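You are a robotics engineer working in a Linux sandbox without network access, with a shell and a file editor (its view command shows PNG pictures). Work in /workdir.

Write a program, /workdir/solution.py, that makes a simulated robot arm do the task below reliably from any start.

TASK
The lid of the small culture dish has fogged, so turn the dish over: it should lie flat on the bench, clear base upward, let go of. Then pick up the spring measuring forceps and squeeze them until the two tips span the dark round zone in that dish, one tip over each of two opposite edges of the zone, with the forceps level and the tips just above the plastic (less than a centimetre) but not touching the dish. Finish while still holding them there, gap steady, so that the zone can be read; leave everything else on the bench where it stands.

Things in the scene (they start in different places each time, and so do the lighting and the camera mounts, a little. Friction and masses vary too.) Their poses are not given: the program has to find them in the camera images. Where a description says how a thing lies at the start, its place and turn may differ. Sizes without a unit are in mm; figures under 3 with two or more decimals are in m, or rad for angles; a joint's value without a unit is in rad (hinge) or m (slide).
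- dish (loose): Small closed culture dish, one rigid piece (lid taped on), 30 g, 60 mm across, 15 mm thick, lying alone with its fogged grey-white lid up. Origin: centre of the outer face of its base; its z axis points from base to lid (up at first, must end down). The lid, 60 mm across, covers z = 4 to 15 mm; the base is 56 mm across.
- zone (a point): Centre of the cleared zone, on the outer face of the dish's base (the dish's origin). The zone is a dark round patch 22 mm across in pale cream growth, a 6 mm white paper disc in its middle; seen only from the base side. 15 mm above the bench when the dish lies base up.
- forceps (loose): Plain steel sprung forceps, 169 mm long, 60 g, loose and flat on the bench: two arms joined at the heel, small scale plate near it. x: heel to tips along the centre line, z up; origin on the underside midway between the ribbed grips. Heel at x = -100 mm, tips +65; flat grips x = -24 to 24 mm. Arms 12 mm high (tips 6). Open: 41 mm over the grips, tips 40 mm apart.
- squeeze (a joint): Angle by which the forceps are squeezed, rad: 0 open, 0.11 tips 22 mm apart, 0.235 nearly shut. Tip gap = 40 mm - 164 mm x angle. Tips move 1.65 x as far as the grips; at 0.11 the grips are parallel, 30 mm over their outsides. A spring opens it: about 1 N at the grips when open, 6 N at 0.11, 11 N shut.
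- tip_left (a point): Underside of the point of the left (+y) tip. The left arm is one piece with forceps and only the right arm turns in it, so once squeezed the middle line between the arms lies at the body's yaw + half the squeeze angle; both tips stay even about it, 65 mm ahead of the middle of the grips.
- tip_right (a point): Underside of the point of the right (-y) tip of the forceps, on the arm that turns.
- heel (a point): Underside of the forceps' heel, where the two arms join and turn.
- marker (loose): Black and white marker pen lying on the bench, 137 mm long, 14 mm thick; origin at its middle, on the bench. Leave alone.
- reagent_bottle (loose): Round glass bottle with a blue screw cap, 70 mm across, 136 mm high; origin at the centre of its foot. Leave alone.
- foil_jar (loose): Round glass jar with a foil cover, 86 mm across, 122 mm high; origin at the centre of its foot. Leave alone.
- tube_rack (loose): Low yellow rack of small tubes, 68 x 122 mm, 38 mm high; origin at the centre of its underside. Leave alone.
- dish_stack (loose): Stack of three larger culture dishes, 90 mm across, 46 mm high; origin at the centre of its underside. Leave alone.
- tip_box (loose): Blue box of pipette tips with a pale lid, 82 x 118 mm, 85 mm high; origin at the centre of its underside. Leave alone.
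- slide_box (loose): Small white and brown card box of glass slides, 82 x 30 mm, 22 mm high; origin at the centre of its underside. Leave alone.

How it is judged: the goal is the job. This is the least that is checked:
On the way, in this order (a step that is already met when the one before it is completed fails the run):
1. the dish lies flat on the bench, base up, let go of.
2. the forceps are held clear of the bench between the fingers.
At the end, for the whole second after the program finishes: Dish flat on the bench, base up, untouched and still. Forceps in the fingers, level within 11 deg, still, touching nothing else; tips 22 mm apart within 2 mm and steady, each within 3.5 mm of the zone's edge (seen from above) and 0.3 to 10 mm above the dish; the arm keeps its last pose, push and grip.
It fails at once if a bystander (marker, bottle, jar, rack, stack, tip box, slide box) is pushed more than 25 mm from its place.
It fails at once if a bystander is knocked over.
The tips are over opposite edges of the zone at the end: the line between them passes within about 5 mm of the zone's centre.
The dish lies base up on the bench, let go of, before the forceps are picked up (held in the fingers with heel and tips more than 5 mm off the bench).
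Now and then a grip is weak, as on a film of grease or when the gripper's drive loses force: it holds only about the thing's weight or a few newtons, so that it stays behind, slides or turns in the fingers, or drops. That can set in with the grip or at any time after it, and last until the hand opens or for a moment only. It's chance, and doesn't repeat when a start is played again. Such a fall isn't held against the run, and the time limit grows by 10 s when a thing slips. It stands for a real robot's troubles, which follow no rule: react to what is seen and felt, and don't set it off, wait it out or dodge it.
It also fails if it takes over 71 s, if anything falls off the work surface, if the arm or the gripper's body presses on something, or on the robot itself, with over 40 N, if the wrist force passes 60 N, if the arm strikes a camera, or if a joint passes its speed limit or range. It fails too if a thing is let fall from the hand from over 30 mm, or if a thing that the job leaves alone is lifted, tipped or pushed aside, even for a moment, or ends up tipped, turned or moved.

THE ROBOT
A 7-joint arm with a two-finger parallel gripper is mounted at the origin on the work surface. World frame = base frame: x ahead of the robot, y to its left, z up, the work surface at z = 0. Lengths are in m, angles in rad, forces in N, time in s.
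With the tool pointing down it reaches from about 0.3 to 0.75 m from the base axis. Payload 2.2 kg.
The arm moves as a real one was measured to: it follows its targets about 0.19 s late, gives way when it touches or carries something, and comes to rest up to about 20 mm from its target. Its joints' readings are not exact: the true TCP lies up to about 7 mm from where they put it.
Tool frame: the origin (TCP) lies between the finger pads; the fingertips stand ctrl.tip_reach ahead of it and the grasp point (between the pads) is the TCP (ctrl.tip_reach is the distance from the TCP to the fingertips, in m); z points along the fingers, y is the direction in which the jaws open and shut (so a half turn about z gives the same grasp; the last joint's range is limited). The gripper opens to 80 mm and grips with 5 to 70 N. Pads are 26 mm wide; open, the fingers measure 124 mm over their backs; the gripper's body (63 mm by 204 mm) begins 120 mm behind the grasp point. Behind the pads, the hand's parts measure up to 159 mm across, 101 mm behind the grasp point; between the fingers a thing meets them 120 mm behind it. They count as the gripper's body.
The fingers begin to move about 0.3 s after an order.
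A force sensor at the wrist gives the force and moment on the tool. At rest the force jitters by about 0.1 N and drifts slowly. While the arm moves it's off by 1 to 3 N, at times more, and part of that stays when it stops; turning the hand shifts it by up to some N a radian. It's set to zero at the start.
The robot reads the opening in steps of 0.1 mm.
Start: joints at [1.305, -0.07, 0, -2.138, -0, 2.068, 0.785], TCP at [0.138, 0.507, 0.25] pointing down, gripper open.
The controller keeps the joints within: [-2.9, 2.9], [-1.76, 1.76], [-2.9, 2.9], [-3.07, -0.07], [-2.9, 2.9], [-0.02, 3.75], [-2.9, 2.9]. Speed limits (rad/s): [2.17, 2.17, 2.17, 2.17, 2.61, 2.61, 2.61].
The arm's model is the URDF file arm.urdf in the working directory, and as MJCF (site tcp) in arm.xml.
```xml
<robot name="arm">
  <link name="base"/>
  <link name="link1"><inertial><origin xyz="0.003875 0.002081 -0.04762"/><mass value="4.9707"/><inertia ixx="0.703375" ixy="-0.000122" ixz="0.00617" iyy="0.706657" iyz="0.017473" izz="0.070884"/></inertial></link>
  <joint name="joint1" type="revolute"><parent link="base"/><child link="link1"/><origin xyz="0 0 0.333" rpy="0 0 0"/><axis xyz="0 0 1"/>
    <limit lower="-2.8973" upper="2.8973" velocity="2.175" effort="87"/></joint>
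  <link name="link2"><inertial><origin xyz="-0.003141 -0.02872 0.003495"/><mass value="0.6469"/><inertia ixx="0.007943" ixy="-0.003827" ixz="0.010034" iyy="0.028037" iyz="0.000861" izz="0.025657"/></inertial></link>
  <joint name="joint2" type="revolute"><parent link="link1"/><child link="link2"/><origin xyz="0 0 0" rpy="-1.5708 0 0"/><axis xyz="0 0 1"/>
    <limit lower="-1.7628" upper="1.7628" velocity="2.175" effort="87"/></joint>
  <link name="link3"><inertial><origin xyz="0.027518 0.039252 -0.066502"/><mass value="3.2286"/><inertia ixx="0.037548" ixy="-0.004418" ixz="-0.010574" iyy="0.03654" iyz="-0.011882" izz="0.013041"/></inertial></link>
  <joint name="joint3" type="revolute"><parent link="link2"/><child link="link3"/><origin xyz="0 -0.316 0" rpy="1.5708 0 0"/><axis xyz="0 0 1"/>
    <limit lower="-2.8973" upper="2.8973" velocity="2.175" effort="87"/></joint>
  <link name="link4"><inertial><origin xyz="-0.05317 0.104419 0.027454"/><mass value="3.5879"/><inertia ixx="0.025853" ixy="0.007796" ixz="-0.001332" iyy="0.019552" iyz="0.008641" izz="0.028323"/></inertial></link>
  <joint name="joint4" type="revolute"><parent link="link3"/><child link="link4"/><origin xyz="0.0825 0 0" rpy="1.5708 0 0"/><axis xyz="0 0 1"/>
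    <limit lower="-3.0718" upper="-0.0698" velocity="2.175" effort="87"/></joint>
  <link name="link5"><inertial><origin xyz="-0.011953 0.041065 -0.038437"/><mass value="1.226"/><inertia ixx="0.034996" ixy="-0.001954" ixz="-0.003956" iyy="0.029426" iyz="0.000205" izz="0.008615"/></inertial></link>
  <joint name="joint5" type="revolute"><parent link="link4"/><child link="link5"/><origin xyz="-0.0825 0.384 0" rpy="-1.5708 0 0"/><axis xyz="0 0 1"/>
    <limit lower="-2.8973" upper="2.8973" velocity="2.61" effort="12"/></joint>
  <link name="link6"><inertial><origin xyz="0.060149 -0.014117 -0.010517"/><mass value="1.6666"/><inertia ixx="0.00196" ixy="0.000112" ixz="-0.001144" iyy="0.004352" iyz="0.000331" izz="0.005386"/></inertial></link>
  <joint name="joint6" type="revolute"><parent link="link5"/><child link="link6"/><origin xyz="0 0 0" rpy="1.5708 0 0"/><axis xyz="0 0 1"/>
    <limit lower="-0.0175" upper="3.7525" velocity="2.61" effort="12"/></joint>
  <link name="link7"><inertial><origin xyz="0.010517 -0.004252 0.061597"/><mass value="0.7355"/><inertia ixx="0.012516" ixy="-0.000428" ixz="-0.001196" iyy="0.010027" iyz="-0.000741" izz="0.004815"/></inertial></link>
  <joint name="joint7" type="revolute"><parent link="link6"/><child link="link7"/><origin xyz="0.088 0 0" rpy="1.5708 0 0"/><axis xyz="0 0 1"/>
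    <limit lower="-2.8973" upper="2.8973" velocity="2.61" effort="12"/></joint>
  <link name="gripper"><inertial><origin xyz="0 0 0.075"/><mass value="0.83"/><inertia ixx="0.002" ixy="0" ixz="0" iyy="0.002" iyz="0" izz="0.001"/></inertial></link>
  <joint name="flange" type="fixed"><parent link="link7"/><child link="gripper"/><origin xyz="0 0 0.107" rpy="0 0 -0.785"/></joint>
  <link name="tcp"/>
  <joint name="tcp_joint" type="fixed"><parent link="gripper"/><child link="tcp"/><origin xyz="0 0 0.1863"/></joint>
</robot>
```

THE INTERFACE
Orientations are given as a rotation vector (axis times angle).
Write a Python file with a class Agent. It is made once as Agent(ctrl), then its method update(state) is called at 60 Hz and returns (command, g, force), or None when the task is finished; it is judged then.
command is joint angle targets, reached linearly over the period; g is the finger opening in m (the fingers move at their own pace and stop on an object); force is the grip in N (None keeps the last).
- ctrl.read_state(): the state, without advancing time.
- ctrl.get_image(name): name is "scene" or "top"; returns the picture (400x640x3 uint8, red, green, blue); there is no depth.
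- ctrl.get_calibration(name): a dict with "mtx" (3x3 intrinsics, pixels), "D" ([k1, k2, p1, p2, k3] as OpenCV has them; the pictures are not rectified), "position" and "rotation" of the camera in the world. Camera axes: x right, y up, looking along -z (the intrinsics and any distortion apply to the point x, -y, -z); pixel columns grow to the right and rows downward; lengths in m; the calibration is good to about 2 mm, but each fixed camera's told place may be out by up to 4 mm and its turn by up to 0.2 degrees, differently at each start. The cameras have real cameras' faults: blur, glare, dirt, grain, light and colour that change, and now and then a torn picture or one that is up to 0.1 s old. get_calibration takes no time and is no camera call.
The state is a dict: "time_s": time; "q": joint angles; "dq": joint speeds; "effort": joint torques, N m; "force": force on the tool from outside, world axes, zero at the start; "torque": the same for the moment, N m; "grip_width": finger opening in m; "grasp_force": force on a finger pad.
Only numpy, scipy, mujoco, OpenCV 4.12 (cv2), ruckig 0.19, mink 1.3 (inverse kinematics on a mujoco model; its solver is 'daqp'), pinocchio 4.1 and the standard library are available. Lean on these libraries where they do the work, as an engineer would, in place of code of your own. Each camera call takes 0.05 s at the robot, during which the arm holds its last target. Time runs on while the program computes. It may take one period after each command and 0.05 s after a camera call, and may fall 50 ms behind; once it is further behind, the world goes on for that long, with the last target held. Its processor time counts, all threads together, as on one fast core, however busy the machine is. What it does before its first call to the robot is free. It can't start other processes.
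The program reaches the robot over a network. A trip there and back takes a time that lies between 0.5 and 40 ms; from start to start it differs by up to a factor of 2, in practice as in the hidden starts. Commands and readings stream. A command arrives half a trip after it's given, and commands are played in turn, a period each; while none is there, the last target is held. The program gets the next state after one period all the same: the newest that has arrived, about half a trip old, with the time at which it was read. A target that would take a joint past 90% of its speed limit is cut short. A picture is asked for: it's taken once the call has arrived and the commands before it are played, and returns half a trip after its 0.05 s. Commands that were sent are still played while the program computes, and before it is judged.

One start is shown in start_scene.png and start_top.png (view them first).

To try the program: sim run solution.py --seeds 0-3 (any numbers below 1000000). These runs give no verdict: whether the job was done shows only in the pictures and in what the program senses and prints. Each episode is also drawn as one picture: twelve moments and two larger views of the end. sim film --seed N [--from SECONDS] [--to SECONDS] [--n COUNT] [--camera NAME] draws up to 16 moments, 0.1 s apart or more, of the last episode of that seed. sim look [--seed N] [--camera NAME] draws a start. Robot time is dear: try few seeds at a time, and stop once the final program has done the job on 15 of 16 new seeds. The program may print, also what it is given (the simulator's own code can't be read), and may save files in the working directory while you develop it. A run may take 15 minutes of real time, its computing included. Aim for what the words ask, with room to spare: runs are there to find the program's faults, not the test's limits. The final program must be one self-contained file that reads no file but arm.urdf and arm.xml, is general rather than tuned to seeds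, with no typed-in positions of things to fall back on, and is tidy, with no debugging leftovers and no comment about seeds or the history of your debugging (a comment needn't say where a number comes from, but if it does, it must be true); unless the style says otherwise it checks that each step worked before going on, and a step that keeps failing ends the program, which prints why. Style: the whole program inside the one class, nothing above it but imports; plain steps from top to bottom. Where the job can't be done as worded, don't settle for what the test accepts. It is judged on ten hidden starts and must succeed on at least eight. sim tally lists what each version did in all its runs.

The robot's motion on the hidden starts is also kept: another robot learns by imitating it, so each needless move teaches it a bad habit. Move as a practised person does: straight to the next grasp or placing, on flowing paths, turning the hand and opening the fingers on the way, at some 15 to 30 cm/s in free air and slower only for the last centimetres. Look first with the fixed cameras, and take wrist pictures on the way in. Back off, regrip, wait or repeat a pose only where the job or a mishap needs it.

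View /workdir/start_scene.png

View /workdir/start_top.png

```bash
cd /workdir; ls -la; cat arm.xml; sim --help; nproc
```

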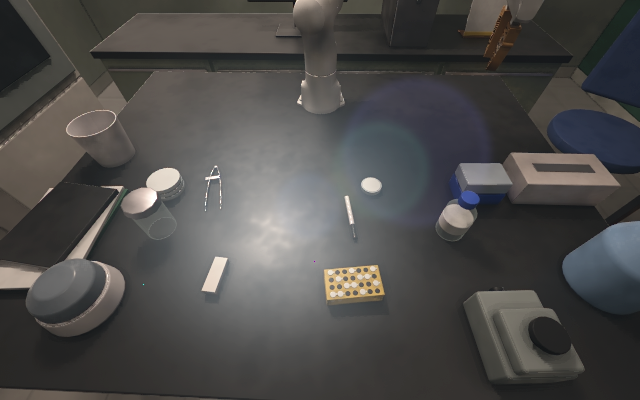

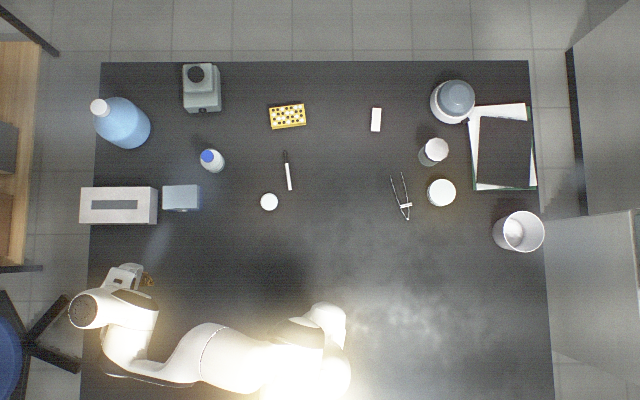

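```text
total 684
drwxr-xr-x  3 agent agent   4096 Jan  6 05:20 .
drwxr-xr-x 23 root  root    4096 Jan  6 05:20 ..
-rw-r--r--  1 agent agent   3568 Jan  1  1970 arm.urdf
-rw-r--r--  1 agent agent   2538 Jan  1  1970 arm.xml
drwxr-xr-x  2 agent agent   4096 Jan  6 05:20 pics
-rw-r--r--  1 agent agent 235087 Jan  1  1970 start_scene.png
-rw-r--r--  1 agent agent 439742 Jan  1  1970 start_top.png
<mujoco model="arm">
  <compiler angle="radian" eulerseq="XYZ"/>
  <worldbody>
    <body name="link1" pos="0 0 0.333" euler="0 0 0">
      <joint name="joint1" axis="0 0 1" range="-2.8973 2.8973" armature="0.159"/>
      <inertial pos="0.003875 0.002081 -0.04762" mass="4.9707" fullinertia="0.703375 0.706657 0.070884 -0.000122 0.00617 0.017473"/>
      <body name="link2" pos="0 0 0" euler="-1.5708 0 0">
        <joint name="joint2" axis="0 0 1" range="-1.7628 1.7628" armature="0.119"/>
        <inertial pos="-0.003141 -0.02872 0.003495" mass="0.6469" fullinertia="0.007943 0.028037 0.025657 -0.003827 0.010034 0.000861"/>
        <body name="link3" pos="0 -0.316 0" euler="1.5708 0 0">
          <joint name="joint3" axis="0 0 1" range="-2.8973 2.8973" armature="0.101"/>
          <inertial pos="0.027518 0.039252 -0.066502" mass="3.2286" fullinertia="0.037548 0.03654 0.013041 -0.004418 -0.010574 -0.011882"/>
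          <body name="link4" pos="0.0825 0 0" euler="1.5708 0 0">
            <joint name="joint4" axis="0 0 1" range="-3.0718 -0.0698" armature="0.0946"/>
            <inertial pos="-0.05317 0.104419 0.027454" mass="3.5879" fullinertia="0.025853 0.019552 0.028323 0.007796 -0.001332 0.008641"/>
            <body name="link5" pos="-0.0825 0.384 0" euler="-1.5708 0 0">
              <joint name="joint5" axis="0 0 1" range="-2.8973 2.8973" armature="0.0529"/>
              <inertial pos="-0.011953 0.041065 -0.038437" mass="1.226" fullinertia="0.034996 0.029426 0.008615 -0.001954 -0.003956 0.000205"/>
              <body name="link6" pos="0 0 0" euler="1.5708 0 0">
                <joint name="joint6" axis="0 0 1" range="-0.0175 3.7525" armature="0.0323"/>
                <inertial pos="0.060149 -0.014117 -0.010517" mass="1.6666" fullinertia="0.00196 0.004352 0.005386 0.000112 -0.001144 0.000331"/>
                <body name="link7" pos="0.088 0 0" euler="1.5708 0 0">
                  <joint name="joint7" axis="0 0 1" range="-2.8973 2.8973" armature="0.027"/>
                  <inertial pos="0.010517 -0.004252 0.061597" mass="0.7355" fullinertia="0.012516 0.010027 0.004815 -0.000428 -0.001196 -0.000741"/>
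                  <body name="gripper" pos="0 0 0.107" euler="0 0 -0.785">
                    <inertial pos="0 0 0.075" mass="0.83" diaginertia="0.002 0.002 0.001"/>
                    <site name="tcp" pos="0 0 0.1863"/>
                  </body>
                </body>
              </body>
            </body>
          </body>
        </body>
      </body>
    </body>
  </worldbody>
</mujoco>usage: sim [-h] {run,look,film,tally} ...

positional arguments:
  {run,look,film,tally}

options:
  -h, --help            show this help message and exit
4
```

```bash
cd /workdir; for c in run look film tally; do sim $c --help; done; ls pics; which sim; python -V; python -c "import matplotlib; print('mpl')"
```

```text
usage: sim run [-h] [--seeds SEEDS] [--film] program

positional arguments:
  program

options:
  -h, --help     show this help message and exit
  --seeds SEEDS
  --film
usage: sim look [-h] [--seed SEED] [--camera CAMERA]

options:
  -h, --help       show this help message and exit
  --seed SEED
  --camera CAMERA
usage: sim film [-h] [--seed SEED] [--from START] [--to STOP] [--n N]
                [--camera CAMERA]

options:
  -h, --help       show this help message and exit
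  --seed SEED
  --from START
  --to STOP
  --n N
  --camera CAMERA
usage: sim tally [-h] [program]

positional arguments:
  program

options:
  -h, --help  show this help message and exit
/bin/sim
Python 3.13.15
Traceback (most recent call last):
  File "<string>", line 1, in <module>
    import matplotlib; print('mpl')
    ^^^^^^^^^^^^^^^^^
ModuleNotFoundError: No module named 'matplotlib'
```

```bash
cd /workdir; mkdir -p data; cat > probe.py <<'E'
import numpy as np, pickle, time, os
class Agent:
    def __init__(s, ctrl):
        s.c=ctrl
        d={}
        print(ctrl.tip_reach, [a for a in dir(ctrl) if not a.startswith('_')])
        print(ctrl.read_state())
        for n in ('scene','top'):
            d[n+'_cal']=ctrl.get_calibration(n); print(d[n+'_cal'])
            d[n]=[ctrl.get_image(n) for i in range(6)]
        print(ctrl.read_state())
        k=len(os.listdir('data'))
        pickle.dump(d,open('data/p%02d.pkl'%k,'wb'))
    def update(s, st): return None
E
time sim run probe.py --seeds 0-1; ls data pics
```

```text
seed 0: ran (2.36 s)
  peaks (forces smoothed over 0.04 s; joint_speed as a share of its limit): {'wrist_N': 0.04, 'joint_speed': 0.0}
  printed:
    0.019 ['PlanningError', 'get_calibration', 'get_image', 'read_state', 'tip_reach']
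    {'time_s': 0.0, 'q': array([ 1.30499777e+00, -6.77319984e-02,  3.66858576e-06, -2.14474237e+00,
           -1.33343091e-08,  2.06754766e+00,  7.85003551e-01]), 'dq': array([-0.00105194, -0.00063782, -0.00061006, -0.00053995,  0.00044831,
            0.00191825,  0.00043504]), 'effort': array([-6.37585149e-03, -2.88027858e+01, -6.66579992e-02,  2.38270620e+01,
            5.62482207e-01,  2.73511961e+00,  6.90972796e-03]), 'force': array([0., 0., 0.]), 'torque': array([-0.00171657, -0.00111034, -0.002582  ]), 'grasp_force': 0.0, 'grip_width': 0.08051100000000001}
    {'mtx': array([[275.22222222,   0.        , 319.5       ],
           [  0.        , 275.22222222, 199.5       ],
           [  0.        ,   0.        ,   1.        ]]), 'D': array([-0.0033,  0.0014,  0.    ,  0.    ,  0.    ]), 'position': array([0.96576953, 0.03809936, 0.62458812]), 'rotation': array([0.48762975, 0.52261238, 1.59405868])}
    {'mtx': array([[489.59,   0.  , 316.41],
           [  0.  , 489.59, 177.19],
           [  0.  ,   0.  ,   1.  ]]), 'D': array([0., 0., 0., 0., 0.]), 'position': array([ 0.2538081 , -0.00736562,  1.68209259]), 'rotation': array([ 0.13226704, -0.13415928, -1.57250117])}
    {'time_s': 1.0417, 'q': array([ 1.30500251e+00, -6.77305723e-02,  9.81102187e-07, -2.14474318e+00,
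           -4.80635556e-07,  2.06755063e+00,  7.85002162e-01]), 'dq': array([ 9.97998009e-05, -2.86243056e-04, -1.19958157e-03, -6.62137384e-04,
            3.56056095e-04,  3.20706132e-04, -1.37924340e-03]), 'effort': array([-5.10153953e-03, -2.88015916e+01, -5.99272830e-02,  2.38299208e+01,
            5.59510207e-01,  2.73446091e+00,  3.56669471e-03]), 'force': array([-0.05718799, -0.05621946,  0.22104614]), 'torque': array([ 0.00900175, -0.01043195, -0.00507236]), 'grasp_force': 0.0, 'grip_width': 0.08051100000000001}
seed 1: ran (2.28 s)
  peaks (forces smoothed over 0.04 s; joint_speed as a share of its limit): {'wrist_N': 0.04, 'joint_speed': 0.0}
  printed:
    0.019 ['PlanningError', 'get_calibration', 'get_image', 'read_state', 'tip_reach']
    {'time_s': 0.0, 'q': array([ 1.30500012e+00, -6.77298507e-02,  4.00383422e-07, -2.14474471e+00,
            6.48672270e-07,  2.06755386e+00,  7.84998919e-01]), 'dq': array([-0.00088485, -0.00021345,  0.00157007,  0.0004486 ,  0.00059175,
            0.00105087,  0.00076242]), 'effort': array([-5.51040082e-03, -2.87963460e+01, -6.35621647e-02,  2.38347279e+01,
            5.68218677e-01,  2.73759294e+00,  6.80889840e-03]), 'force': array([0., 0., 0.]), 'torque': array([ 0.00254794, -0.00582958,  0.00172474]), 'grasp_force': 0.0, 'grip_width': 0.08051100000000001}
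    {'mtx': array([[275.22222222,   0.        , 319.5       ],
           [  0.        , 275.22222222, 199.5       ],
           [  0.        ,   0.        ,   1.        ]]), 'D': array([-0.0033,  0.0014,  0.    ,  0.    ,  0.    ]), 'position': array([0.96769772, 0.01610141, 0.58812897]), 'rotation': array([0.52467694, 0.52188029, 1.52081808])}
    {'mtx': array([[489.59,   0.  , 316.41],
           [  0.  , 489.59, 177.19],
           [  0.  ,   0.  ,   1.  ]]), 'D': array([0., 0., 0., 0., 0.]), 'position': array([0.23877563, 0.00245196, 1.70473997]), 'rotation': array([ 0.13975555, -0.13565823, -1.58670649])}
    {'time_s': 0.9667, 'q': array([ 1.30499935e+00, -6.77311948e-02, -7.11835160e-07, -2.14474360e+00,
            3.03128100e-06,  2.06754979e+00,  7.84998290e-01]), 'dq': array([ 3.96447054e-05,  6.31183139e-04, -3.16437447e-04,  6.04615051e-04,
            5.32634902e-04, -5.85691651e-04, -1.37025866e-04]), 'effort': array([-7.12882738e-03, -2.88079132e+01, -7.69917891e-02,  2.38219200e+01,
            5.51754783e-01,  2.73741123e+00,  1.06601836e-02]), 'force': array([-0.05007073,  0.17538991,  0.02959253]), 'torque': array([ 0.00952142,  0.00843756, -0.00316784]), 'grasp_force': 0.0, 'grip_width': 0.08051100000000001}
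2 run
data:
p00.pkl
p01.pkl

pics:

real	0m5.367s
user	0m0.026s
sys	0m0.000s
```

```bash
cd /workdir; sed -i '/print(/d; s/; print(d\[n+._cal.\])//' probe.py; cat > probe.py <<'E'
import numpy as np, pickle, time, os
class Agent:
    def __init__(s, ctrl):
        d={}
        for n in ('scene','top'):
            d[n+'_cal']=ctrl.get_calibration(n)
            d[n]=[ctrl.get_image(n) for i in range(6)]
        k=len(os.listdir('data'))
        pickle.dump(d,open('data/p%02d.pkl'%k,'wb'))
    def update(s, st): return None
E
for i in 2 3 4 5 6 7 8 9 10 11; do sim run probe.py --seeds $i >/dev/null; done; ls data pics
cat > util.py <<'E'
import numpy as np, cv2, pickle
from scipy.spatial.transform import Rotation as Rot
def load(k): return pickle.load(open('data/p%02d.pkl'%k,'rb'))
def proj(cal,P):
    R=Rot.from_rotvec(cal['rotation']).as_matrix()
    pc=(np.asarray(P)-cal['position'])@R*[1,-1,-1]
    x=pc[...,:2]/pc[...,2:]
    r2=(x**2).sum(-1,keepdims=True); D=cal['D']
    x=x*(1+D[0]*r2+D[1]*r2**2)
    K=cal['mtx']
    return x*[K[0,0],K[1,1]]+K[:2,2]
def ortho(img,cal,x0,x1,y0,y1,z,res):
    xs=np.arange(x1,x0,-res); ys=np.arange(y1,y0,-res)
    X,Y=np.meshgrid(xs,ys,indexing='ij')
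    uv=proj(cal,np.stack([X,Y,np.full_like(X,z)],-1)).astype(np.float32)
    return cv2.remap(img,uv[...,0],uv[...,1],cv2.INTER_CUBIC)
E
python -c "
from util import *
for n in ('top','scene'):
  ims=[ortho(np.median(load(k)[n],0).astype(np.uint8),load(k)[n+'_cal'],.2,.8,-.5,.5,0.01,.0016) for k in range(12)]
  cv2.imwrite('o_%s.png'%n,np.vstack([np.hstack(ims[i:i+3]) for i in range(0,12,3)])[...,::-1])
"
```

View /workdir/o_top.png

View /workdir/o_scene.png

```text
data:
p00.pkl
p01.pkl
p02.pkl
p03.pkl
p04.pkl
p05.pkl
p06.pkl
p07.pkl
p08.pkl
p09.pkl
p10.pkl
p11.pkl

pics:
```

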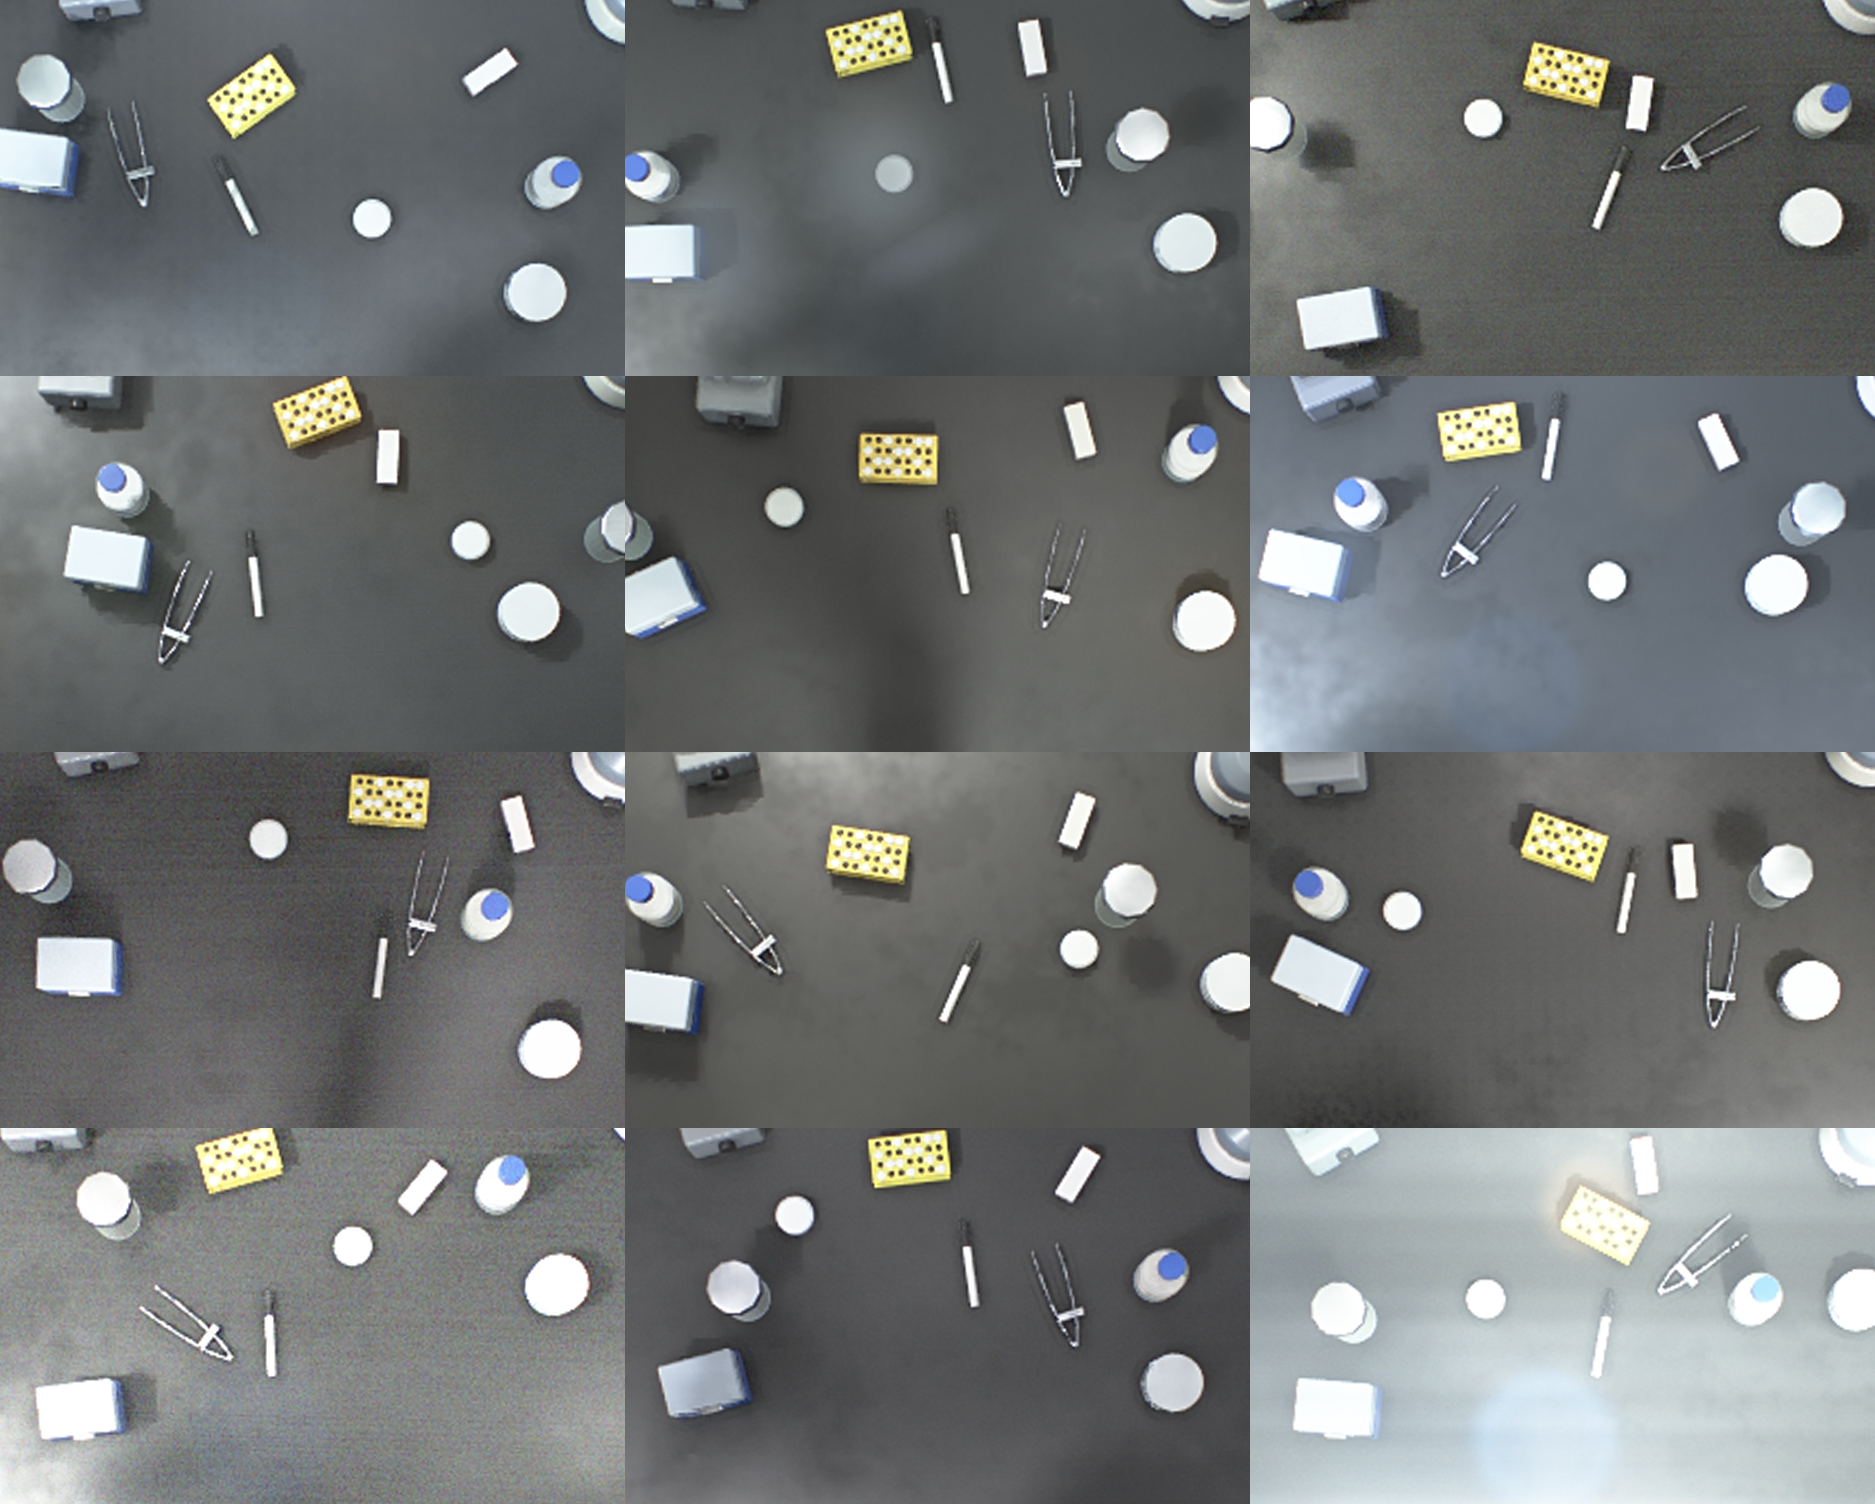

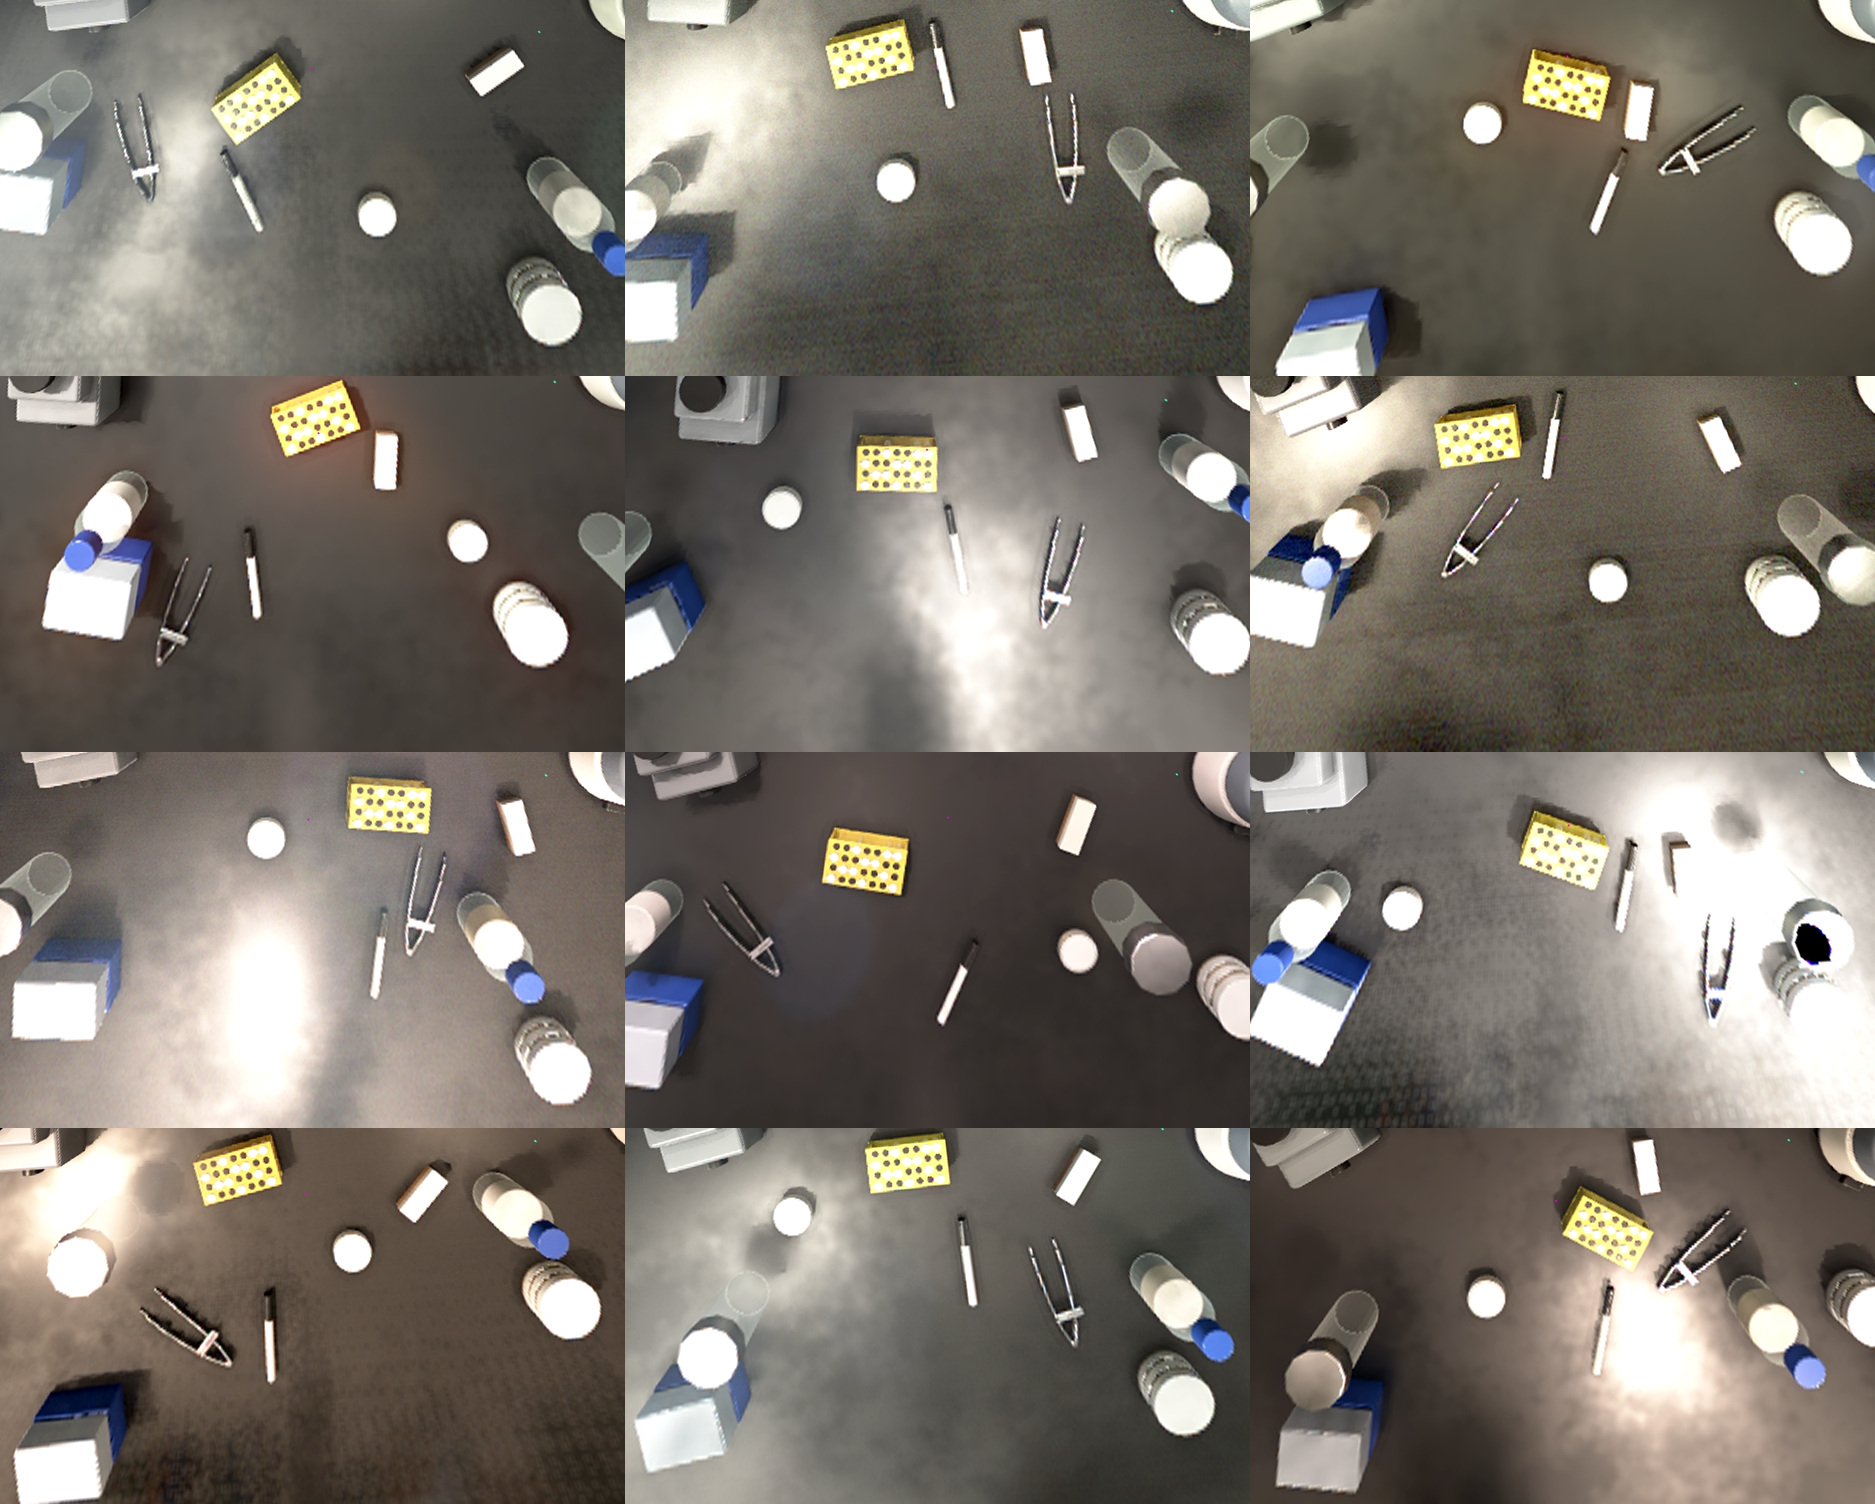

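```bash
cd /workdir; cat > ident.py <<'E'
import numpy as np, pickle, mujoco, mink
from scipy.spatial.transform import Rotation as Rot, Slerp
class Agent:
    def __init__(s, ctrl):
        s.c=ctrl; s.m=mujoco.MjModel.from_xml_path('arm.xml'); s.cfg=mink.Configuration(s.m)
        s.task=mink.FrameTask('tcp','site',1,.3); s.post=mink.PostureTask(s.m,cost=[0,0,.01,0,0,0,0]); s.post.set_target(np.zeros(7))
        s.q=np.array([1.305,-0.07,0,-2.138,0,2.068,.785]); s.cfg.update(s.q); s.g=.08; s.log=[]; s.ims=[]
        T=s.cfg.get_transform_frame_to_world('tcp','site'); s.p=T.translation(); s.R=Rot.from_matrix(T.rotation().as_matrix())
        print(s.R.as_matrix())
        s.gen=s.run()
    def ik(s,p,R):
        s.task.set_target(mink.SE3.from_rotation_and_translation(mink.SO3.from_matrix(R.as_matrix()),p))
        for i in range(2): s.cfg.integrate_inplace(mink.solve_ik(s.cfg,[s.task,s.post],1,'daqp',1e-6),1)
        s.q=s.cfg.q.copy(); s.p=p; s.R=R
    def move(s,p,R,T):
        p0=s.p; sl=Slerp([0,1],Rot.concatenate([s.R,R])); n=int(T*60)
        for i in range(1,n+1):
            u=i/n; u=u**3*(10-15*u+6*u*u); s.ik(p0+(np.array(p)-p0)*u,sl(min(u,1))); yield
    def wait(s,T):
        for i in range(int(T*60)): yield
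    def snap(s):
        s.ims.append((s.st,s.c.get_image('scene'),s.c.get_image('top')))
    def ori(s,yaw,tilt): return Rot.from_euler('z',yaw)*Rot.from_euler('x',np.pi)*Rot.from_euler('y',tilt)
    def run(s):
        yield from s.move([.4,0,.2],s.ori(0,0),2.5); yield from s.wait(1)
        yield from s.move([.4,0,.04],s.ori(0,0),1.2); yield from s.wait(1); s.snap()
        for d in ([.002,0,0],[.002,0,0],[.002,0,0],[0,.002,0],[0,.002,0],[0,.002,0]):
            yield from s.move(s.p+d,s.R,.1); yield from s.wait(.5)
        s.g=.03; yield from s.wait(1.2); s.snap()
        s.g=0; yield from s.wait(1); s.g=.08
        yield from s.move([.4,0,.06],s.ori(np.pi/2,np.pi/4),2); yield from s.wait(1); s.snap()
        yield from s.move([.4,0,.06],s.ori(np.pi/2,-np.pi/4),2.5); yield from s.wait(1); s.snap()
        f0=s.st['force'][2]
        while s.st['force'][2]-f0<8 and s.p[2]>-.03:
            s.ik(s.p-[0,0,.02/60],s.R); yield
        yield from s.wait(1); s.snap()
        yield from s.move(s.p+[0,0,.03],s.R,1.5); yield from s.wait(.5)
        pickle.dump((s.log,s.ims,[s.c.get_calibration(n) for n in('scene','top')]),open('ident.pkl','wb'))
    def update(s, st):
        s.st=st
        try: next(s.gen)
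        except StopIteration: return None
        s.log.append((st,s.q.copy(),s.g))
        return s.q,s.g,20
E
time sim run ident.py --seeds 1 --film; ls pics
```

```text
seed 1: ran (25.73 s)
  peaks (forces smoothed over 0.04 s; joint_speed as a share of its limit): {'wrist_N': 11.71, 'joint_speed': 0.85}
  printed:
    [[ 2.62677218e-01  9.64883764e-01 -7.07107237e-06]
     [ 9.64883765e-01 -2.62677218e-01  1.92500867e-06]
     [-4.55166961e-15 -7.32841885e-06 -1.00000000e+00]]
seed 1 drawn, picture: /workdir/pics/film_13_1.png
1 run
film_13_1.png

real	0m20.736s
user	0m0.027s
sys	0m0.009s
```

View /workdir/pics/film_13_1.png

```bash
cd /workdir; cat >> util.py <<'E'
import mujoco
M=mujoco.MjModel.from_xml_path('arm.xml'); Dd=mujoco.MjData(M)
def fk(q):
    Dd.qpos[:]=q; mujoco.mj_kinematics(M,Dd); return Dd.site_xpos[0].copy(),Dd.site_xmat[0].reshape(3,3).copy()
def plot(rows,name,W=1600,H=220):
    out=[]
    cols=[(0,0,220),(0,150,0),(220,0,0),(0,160,200),(200,0,200),(160,160,0),(0,0,0)]
    for title,t,Y in rows:
        Y=np.asarray(Y).reshape(len(t),-1); im=np.full((H,W,3),255,np.uint8); lo,hi=Y.min(),Y.max(); hi+=1e-9
        fx=lambda t_:60+(t_-t[0])/(t[-1]-t[0])*(W-70); fy=lambda y:H-10-(y-lo)/(hi-lo)*(H-25)
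        for s in range(int(t[0])+1,int(t[-1])+1):
            cv2.line(im,(int(fx(s)),0),(int(fx(s)),H),(225,225,225)); cv2.putText(im,str(s),(int(fx(s)),H-2),0,.35,(0,0,0))
        for y in list(np.linspace(lo,hi,5))+([0] if lo<0<hi else []):
            cv2.line(im,(60,int(fy(y))),(W,int(fy(y))),(215,215,215)); cv2.putText(im,'%.3g'%y,(0,int(fy(y))),0,.4,(0,0,0))
        for j in range(Y.shape[1]): cv2.polylines(im,[np.c_[fx(t),fy(Y[:,j])].astype(np.int32)],False,cols[j%7],1,cv2.LINE_AA)
        cv2.putText(im,title,(70,12),0,.45,(0,0,0)); out.append(im)
    cv2.imwrite(name,np.vstack(out))
E
python -c "
from util import *
log,ims,cal=pickle.load(open('ident.pkl','rb'))
t=np.array([l[0]['time_s'] for l in log]); q=np.array([l[0]['q'] for l in log]); c=np.array([l[1] for l in log])
p=np.array([fk(x)[0] for x in q]); pc=np.array([fk(x)[0] for x in c])
cd=np.array([np.interp(t-.19,t,c[:,j]) for j in range(7)]).T; pd=np.array([fk(x)[0] for x in cd])
plot([('q',t,c),('q-cmd delayed mrad',t,1e3*(q-cd).clip(-.05,.05)),('p err mm',t,1e3*(p-pd)),('F',t,[l[0]['force'] for l in log]),('g',t,[[l[0]['grip_width'],l[2]] for l in log]),('gf',t,[l[0]['grasp_force'] for l in log])],'pl.png')
o=[]
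for st,a,b in ims:
    print(st['grip_width'],fk(st['q'])[0])
    r=[]
    for im,cl in zip((a,b),cal):
        u,v=proj(cl,fk(st['q'])[0]).astype(int); u0,v0=u-70,max(v-110,0)
        z=cv2.resize(im[v0:v0+140,u0:u0+140],None,fx=3,fy=3,interpolation=cv2.INTER_CUBIC); w=(proj(cl,fk(st['q'])[0])-[u0,v0]+.5)*3; cv2.circle(z,tuple(w.astype(int)),2,(255,0,0),-1); r.append(z)
    o.append(np.vstack(r))
cv2.imwrite('a.png',np.hstack(o)[...,::-1])
print(sorted(set(round(l[0]['grip_width'],5) for l in log))[:5], np.diff(t).max())
"
```

View /workdir/pl.png

View /workdir/a.png

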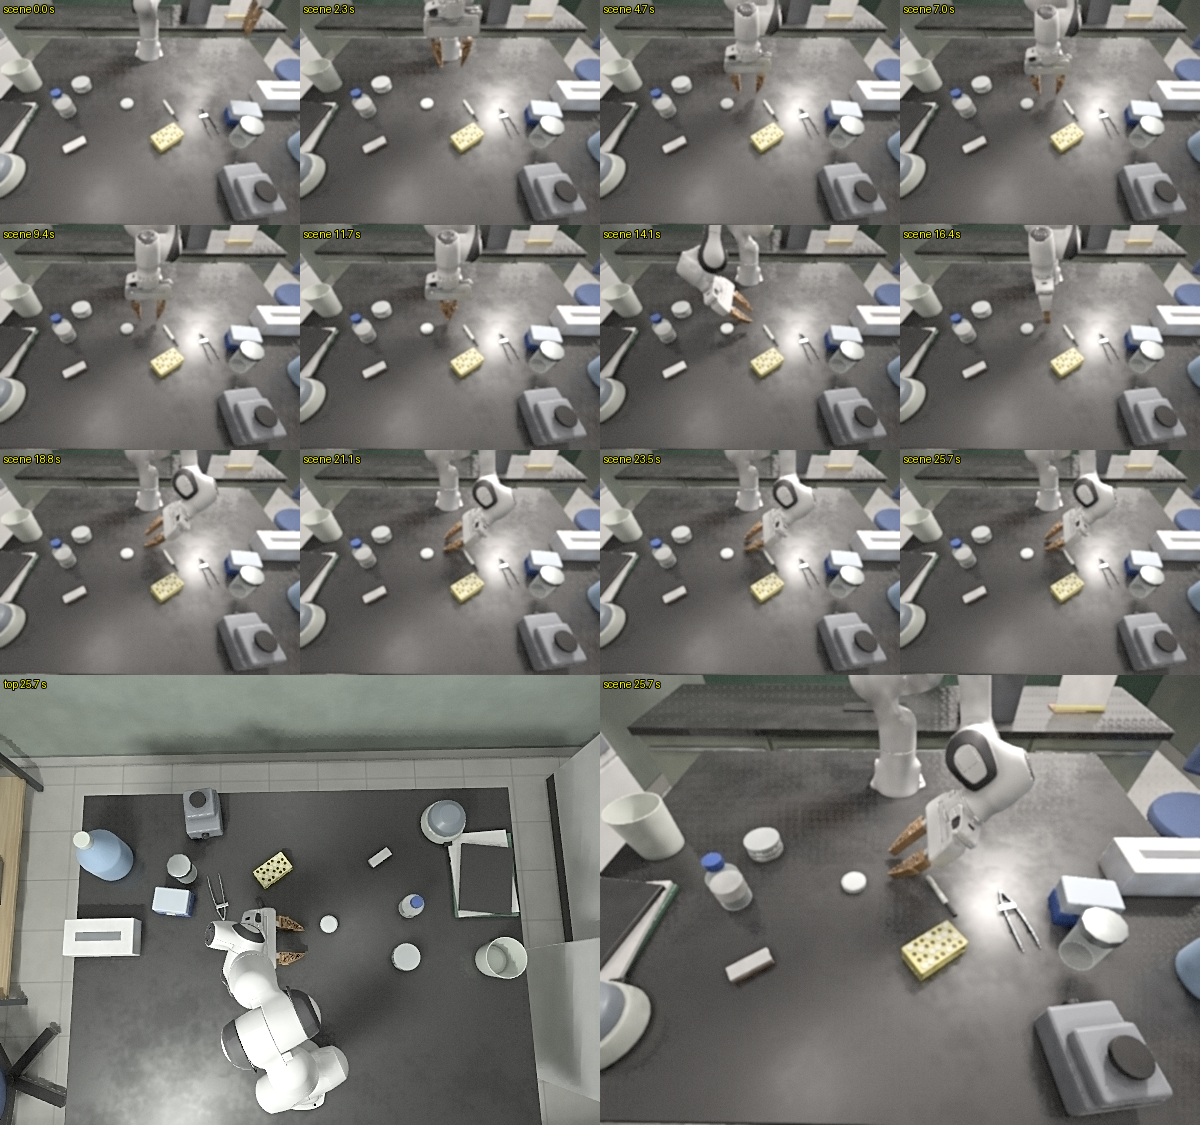

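```text
0.079947 [3.90802704e-01 1.96606874e-04 3.56480654e-02]
0.030033000000000004 [0.39686925 0.00312376 0.03794904]
0.079947 [0.39811397 0.00088668 0.05491552]
0.079947 [0.39302114 0.0014266  0.05369898]
0.079947 [ 0.39214344 -0.00211882  0.02127988]
[0.00042, 0.00056, 0.00071, 0.00085, 0.00113] 0.18340000000000067
```

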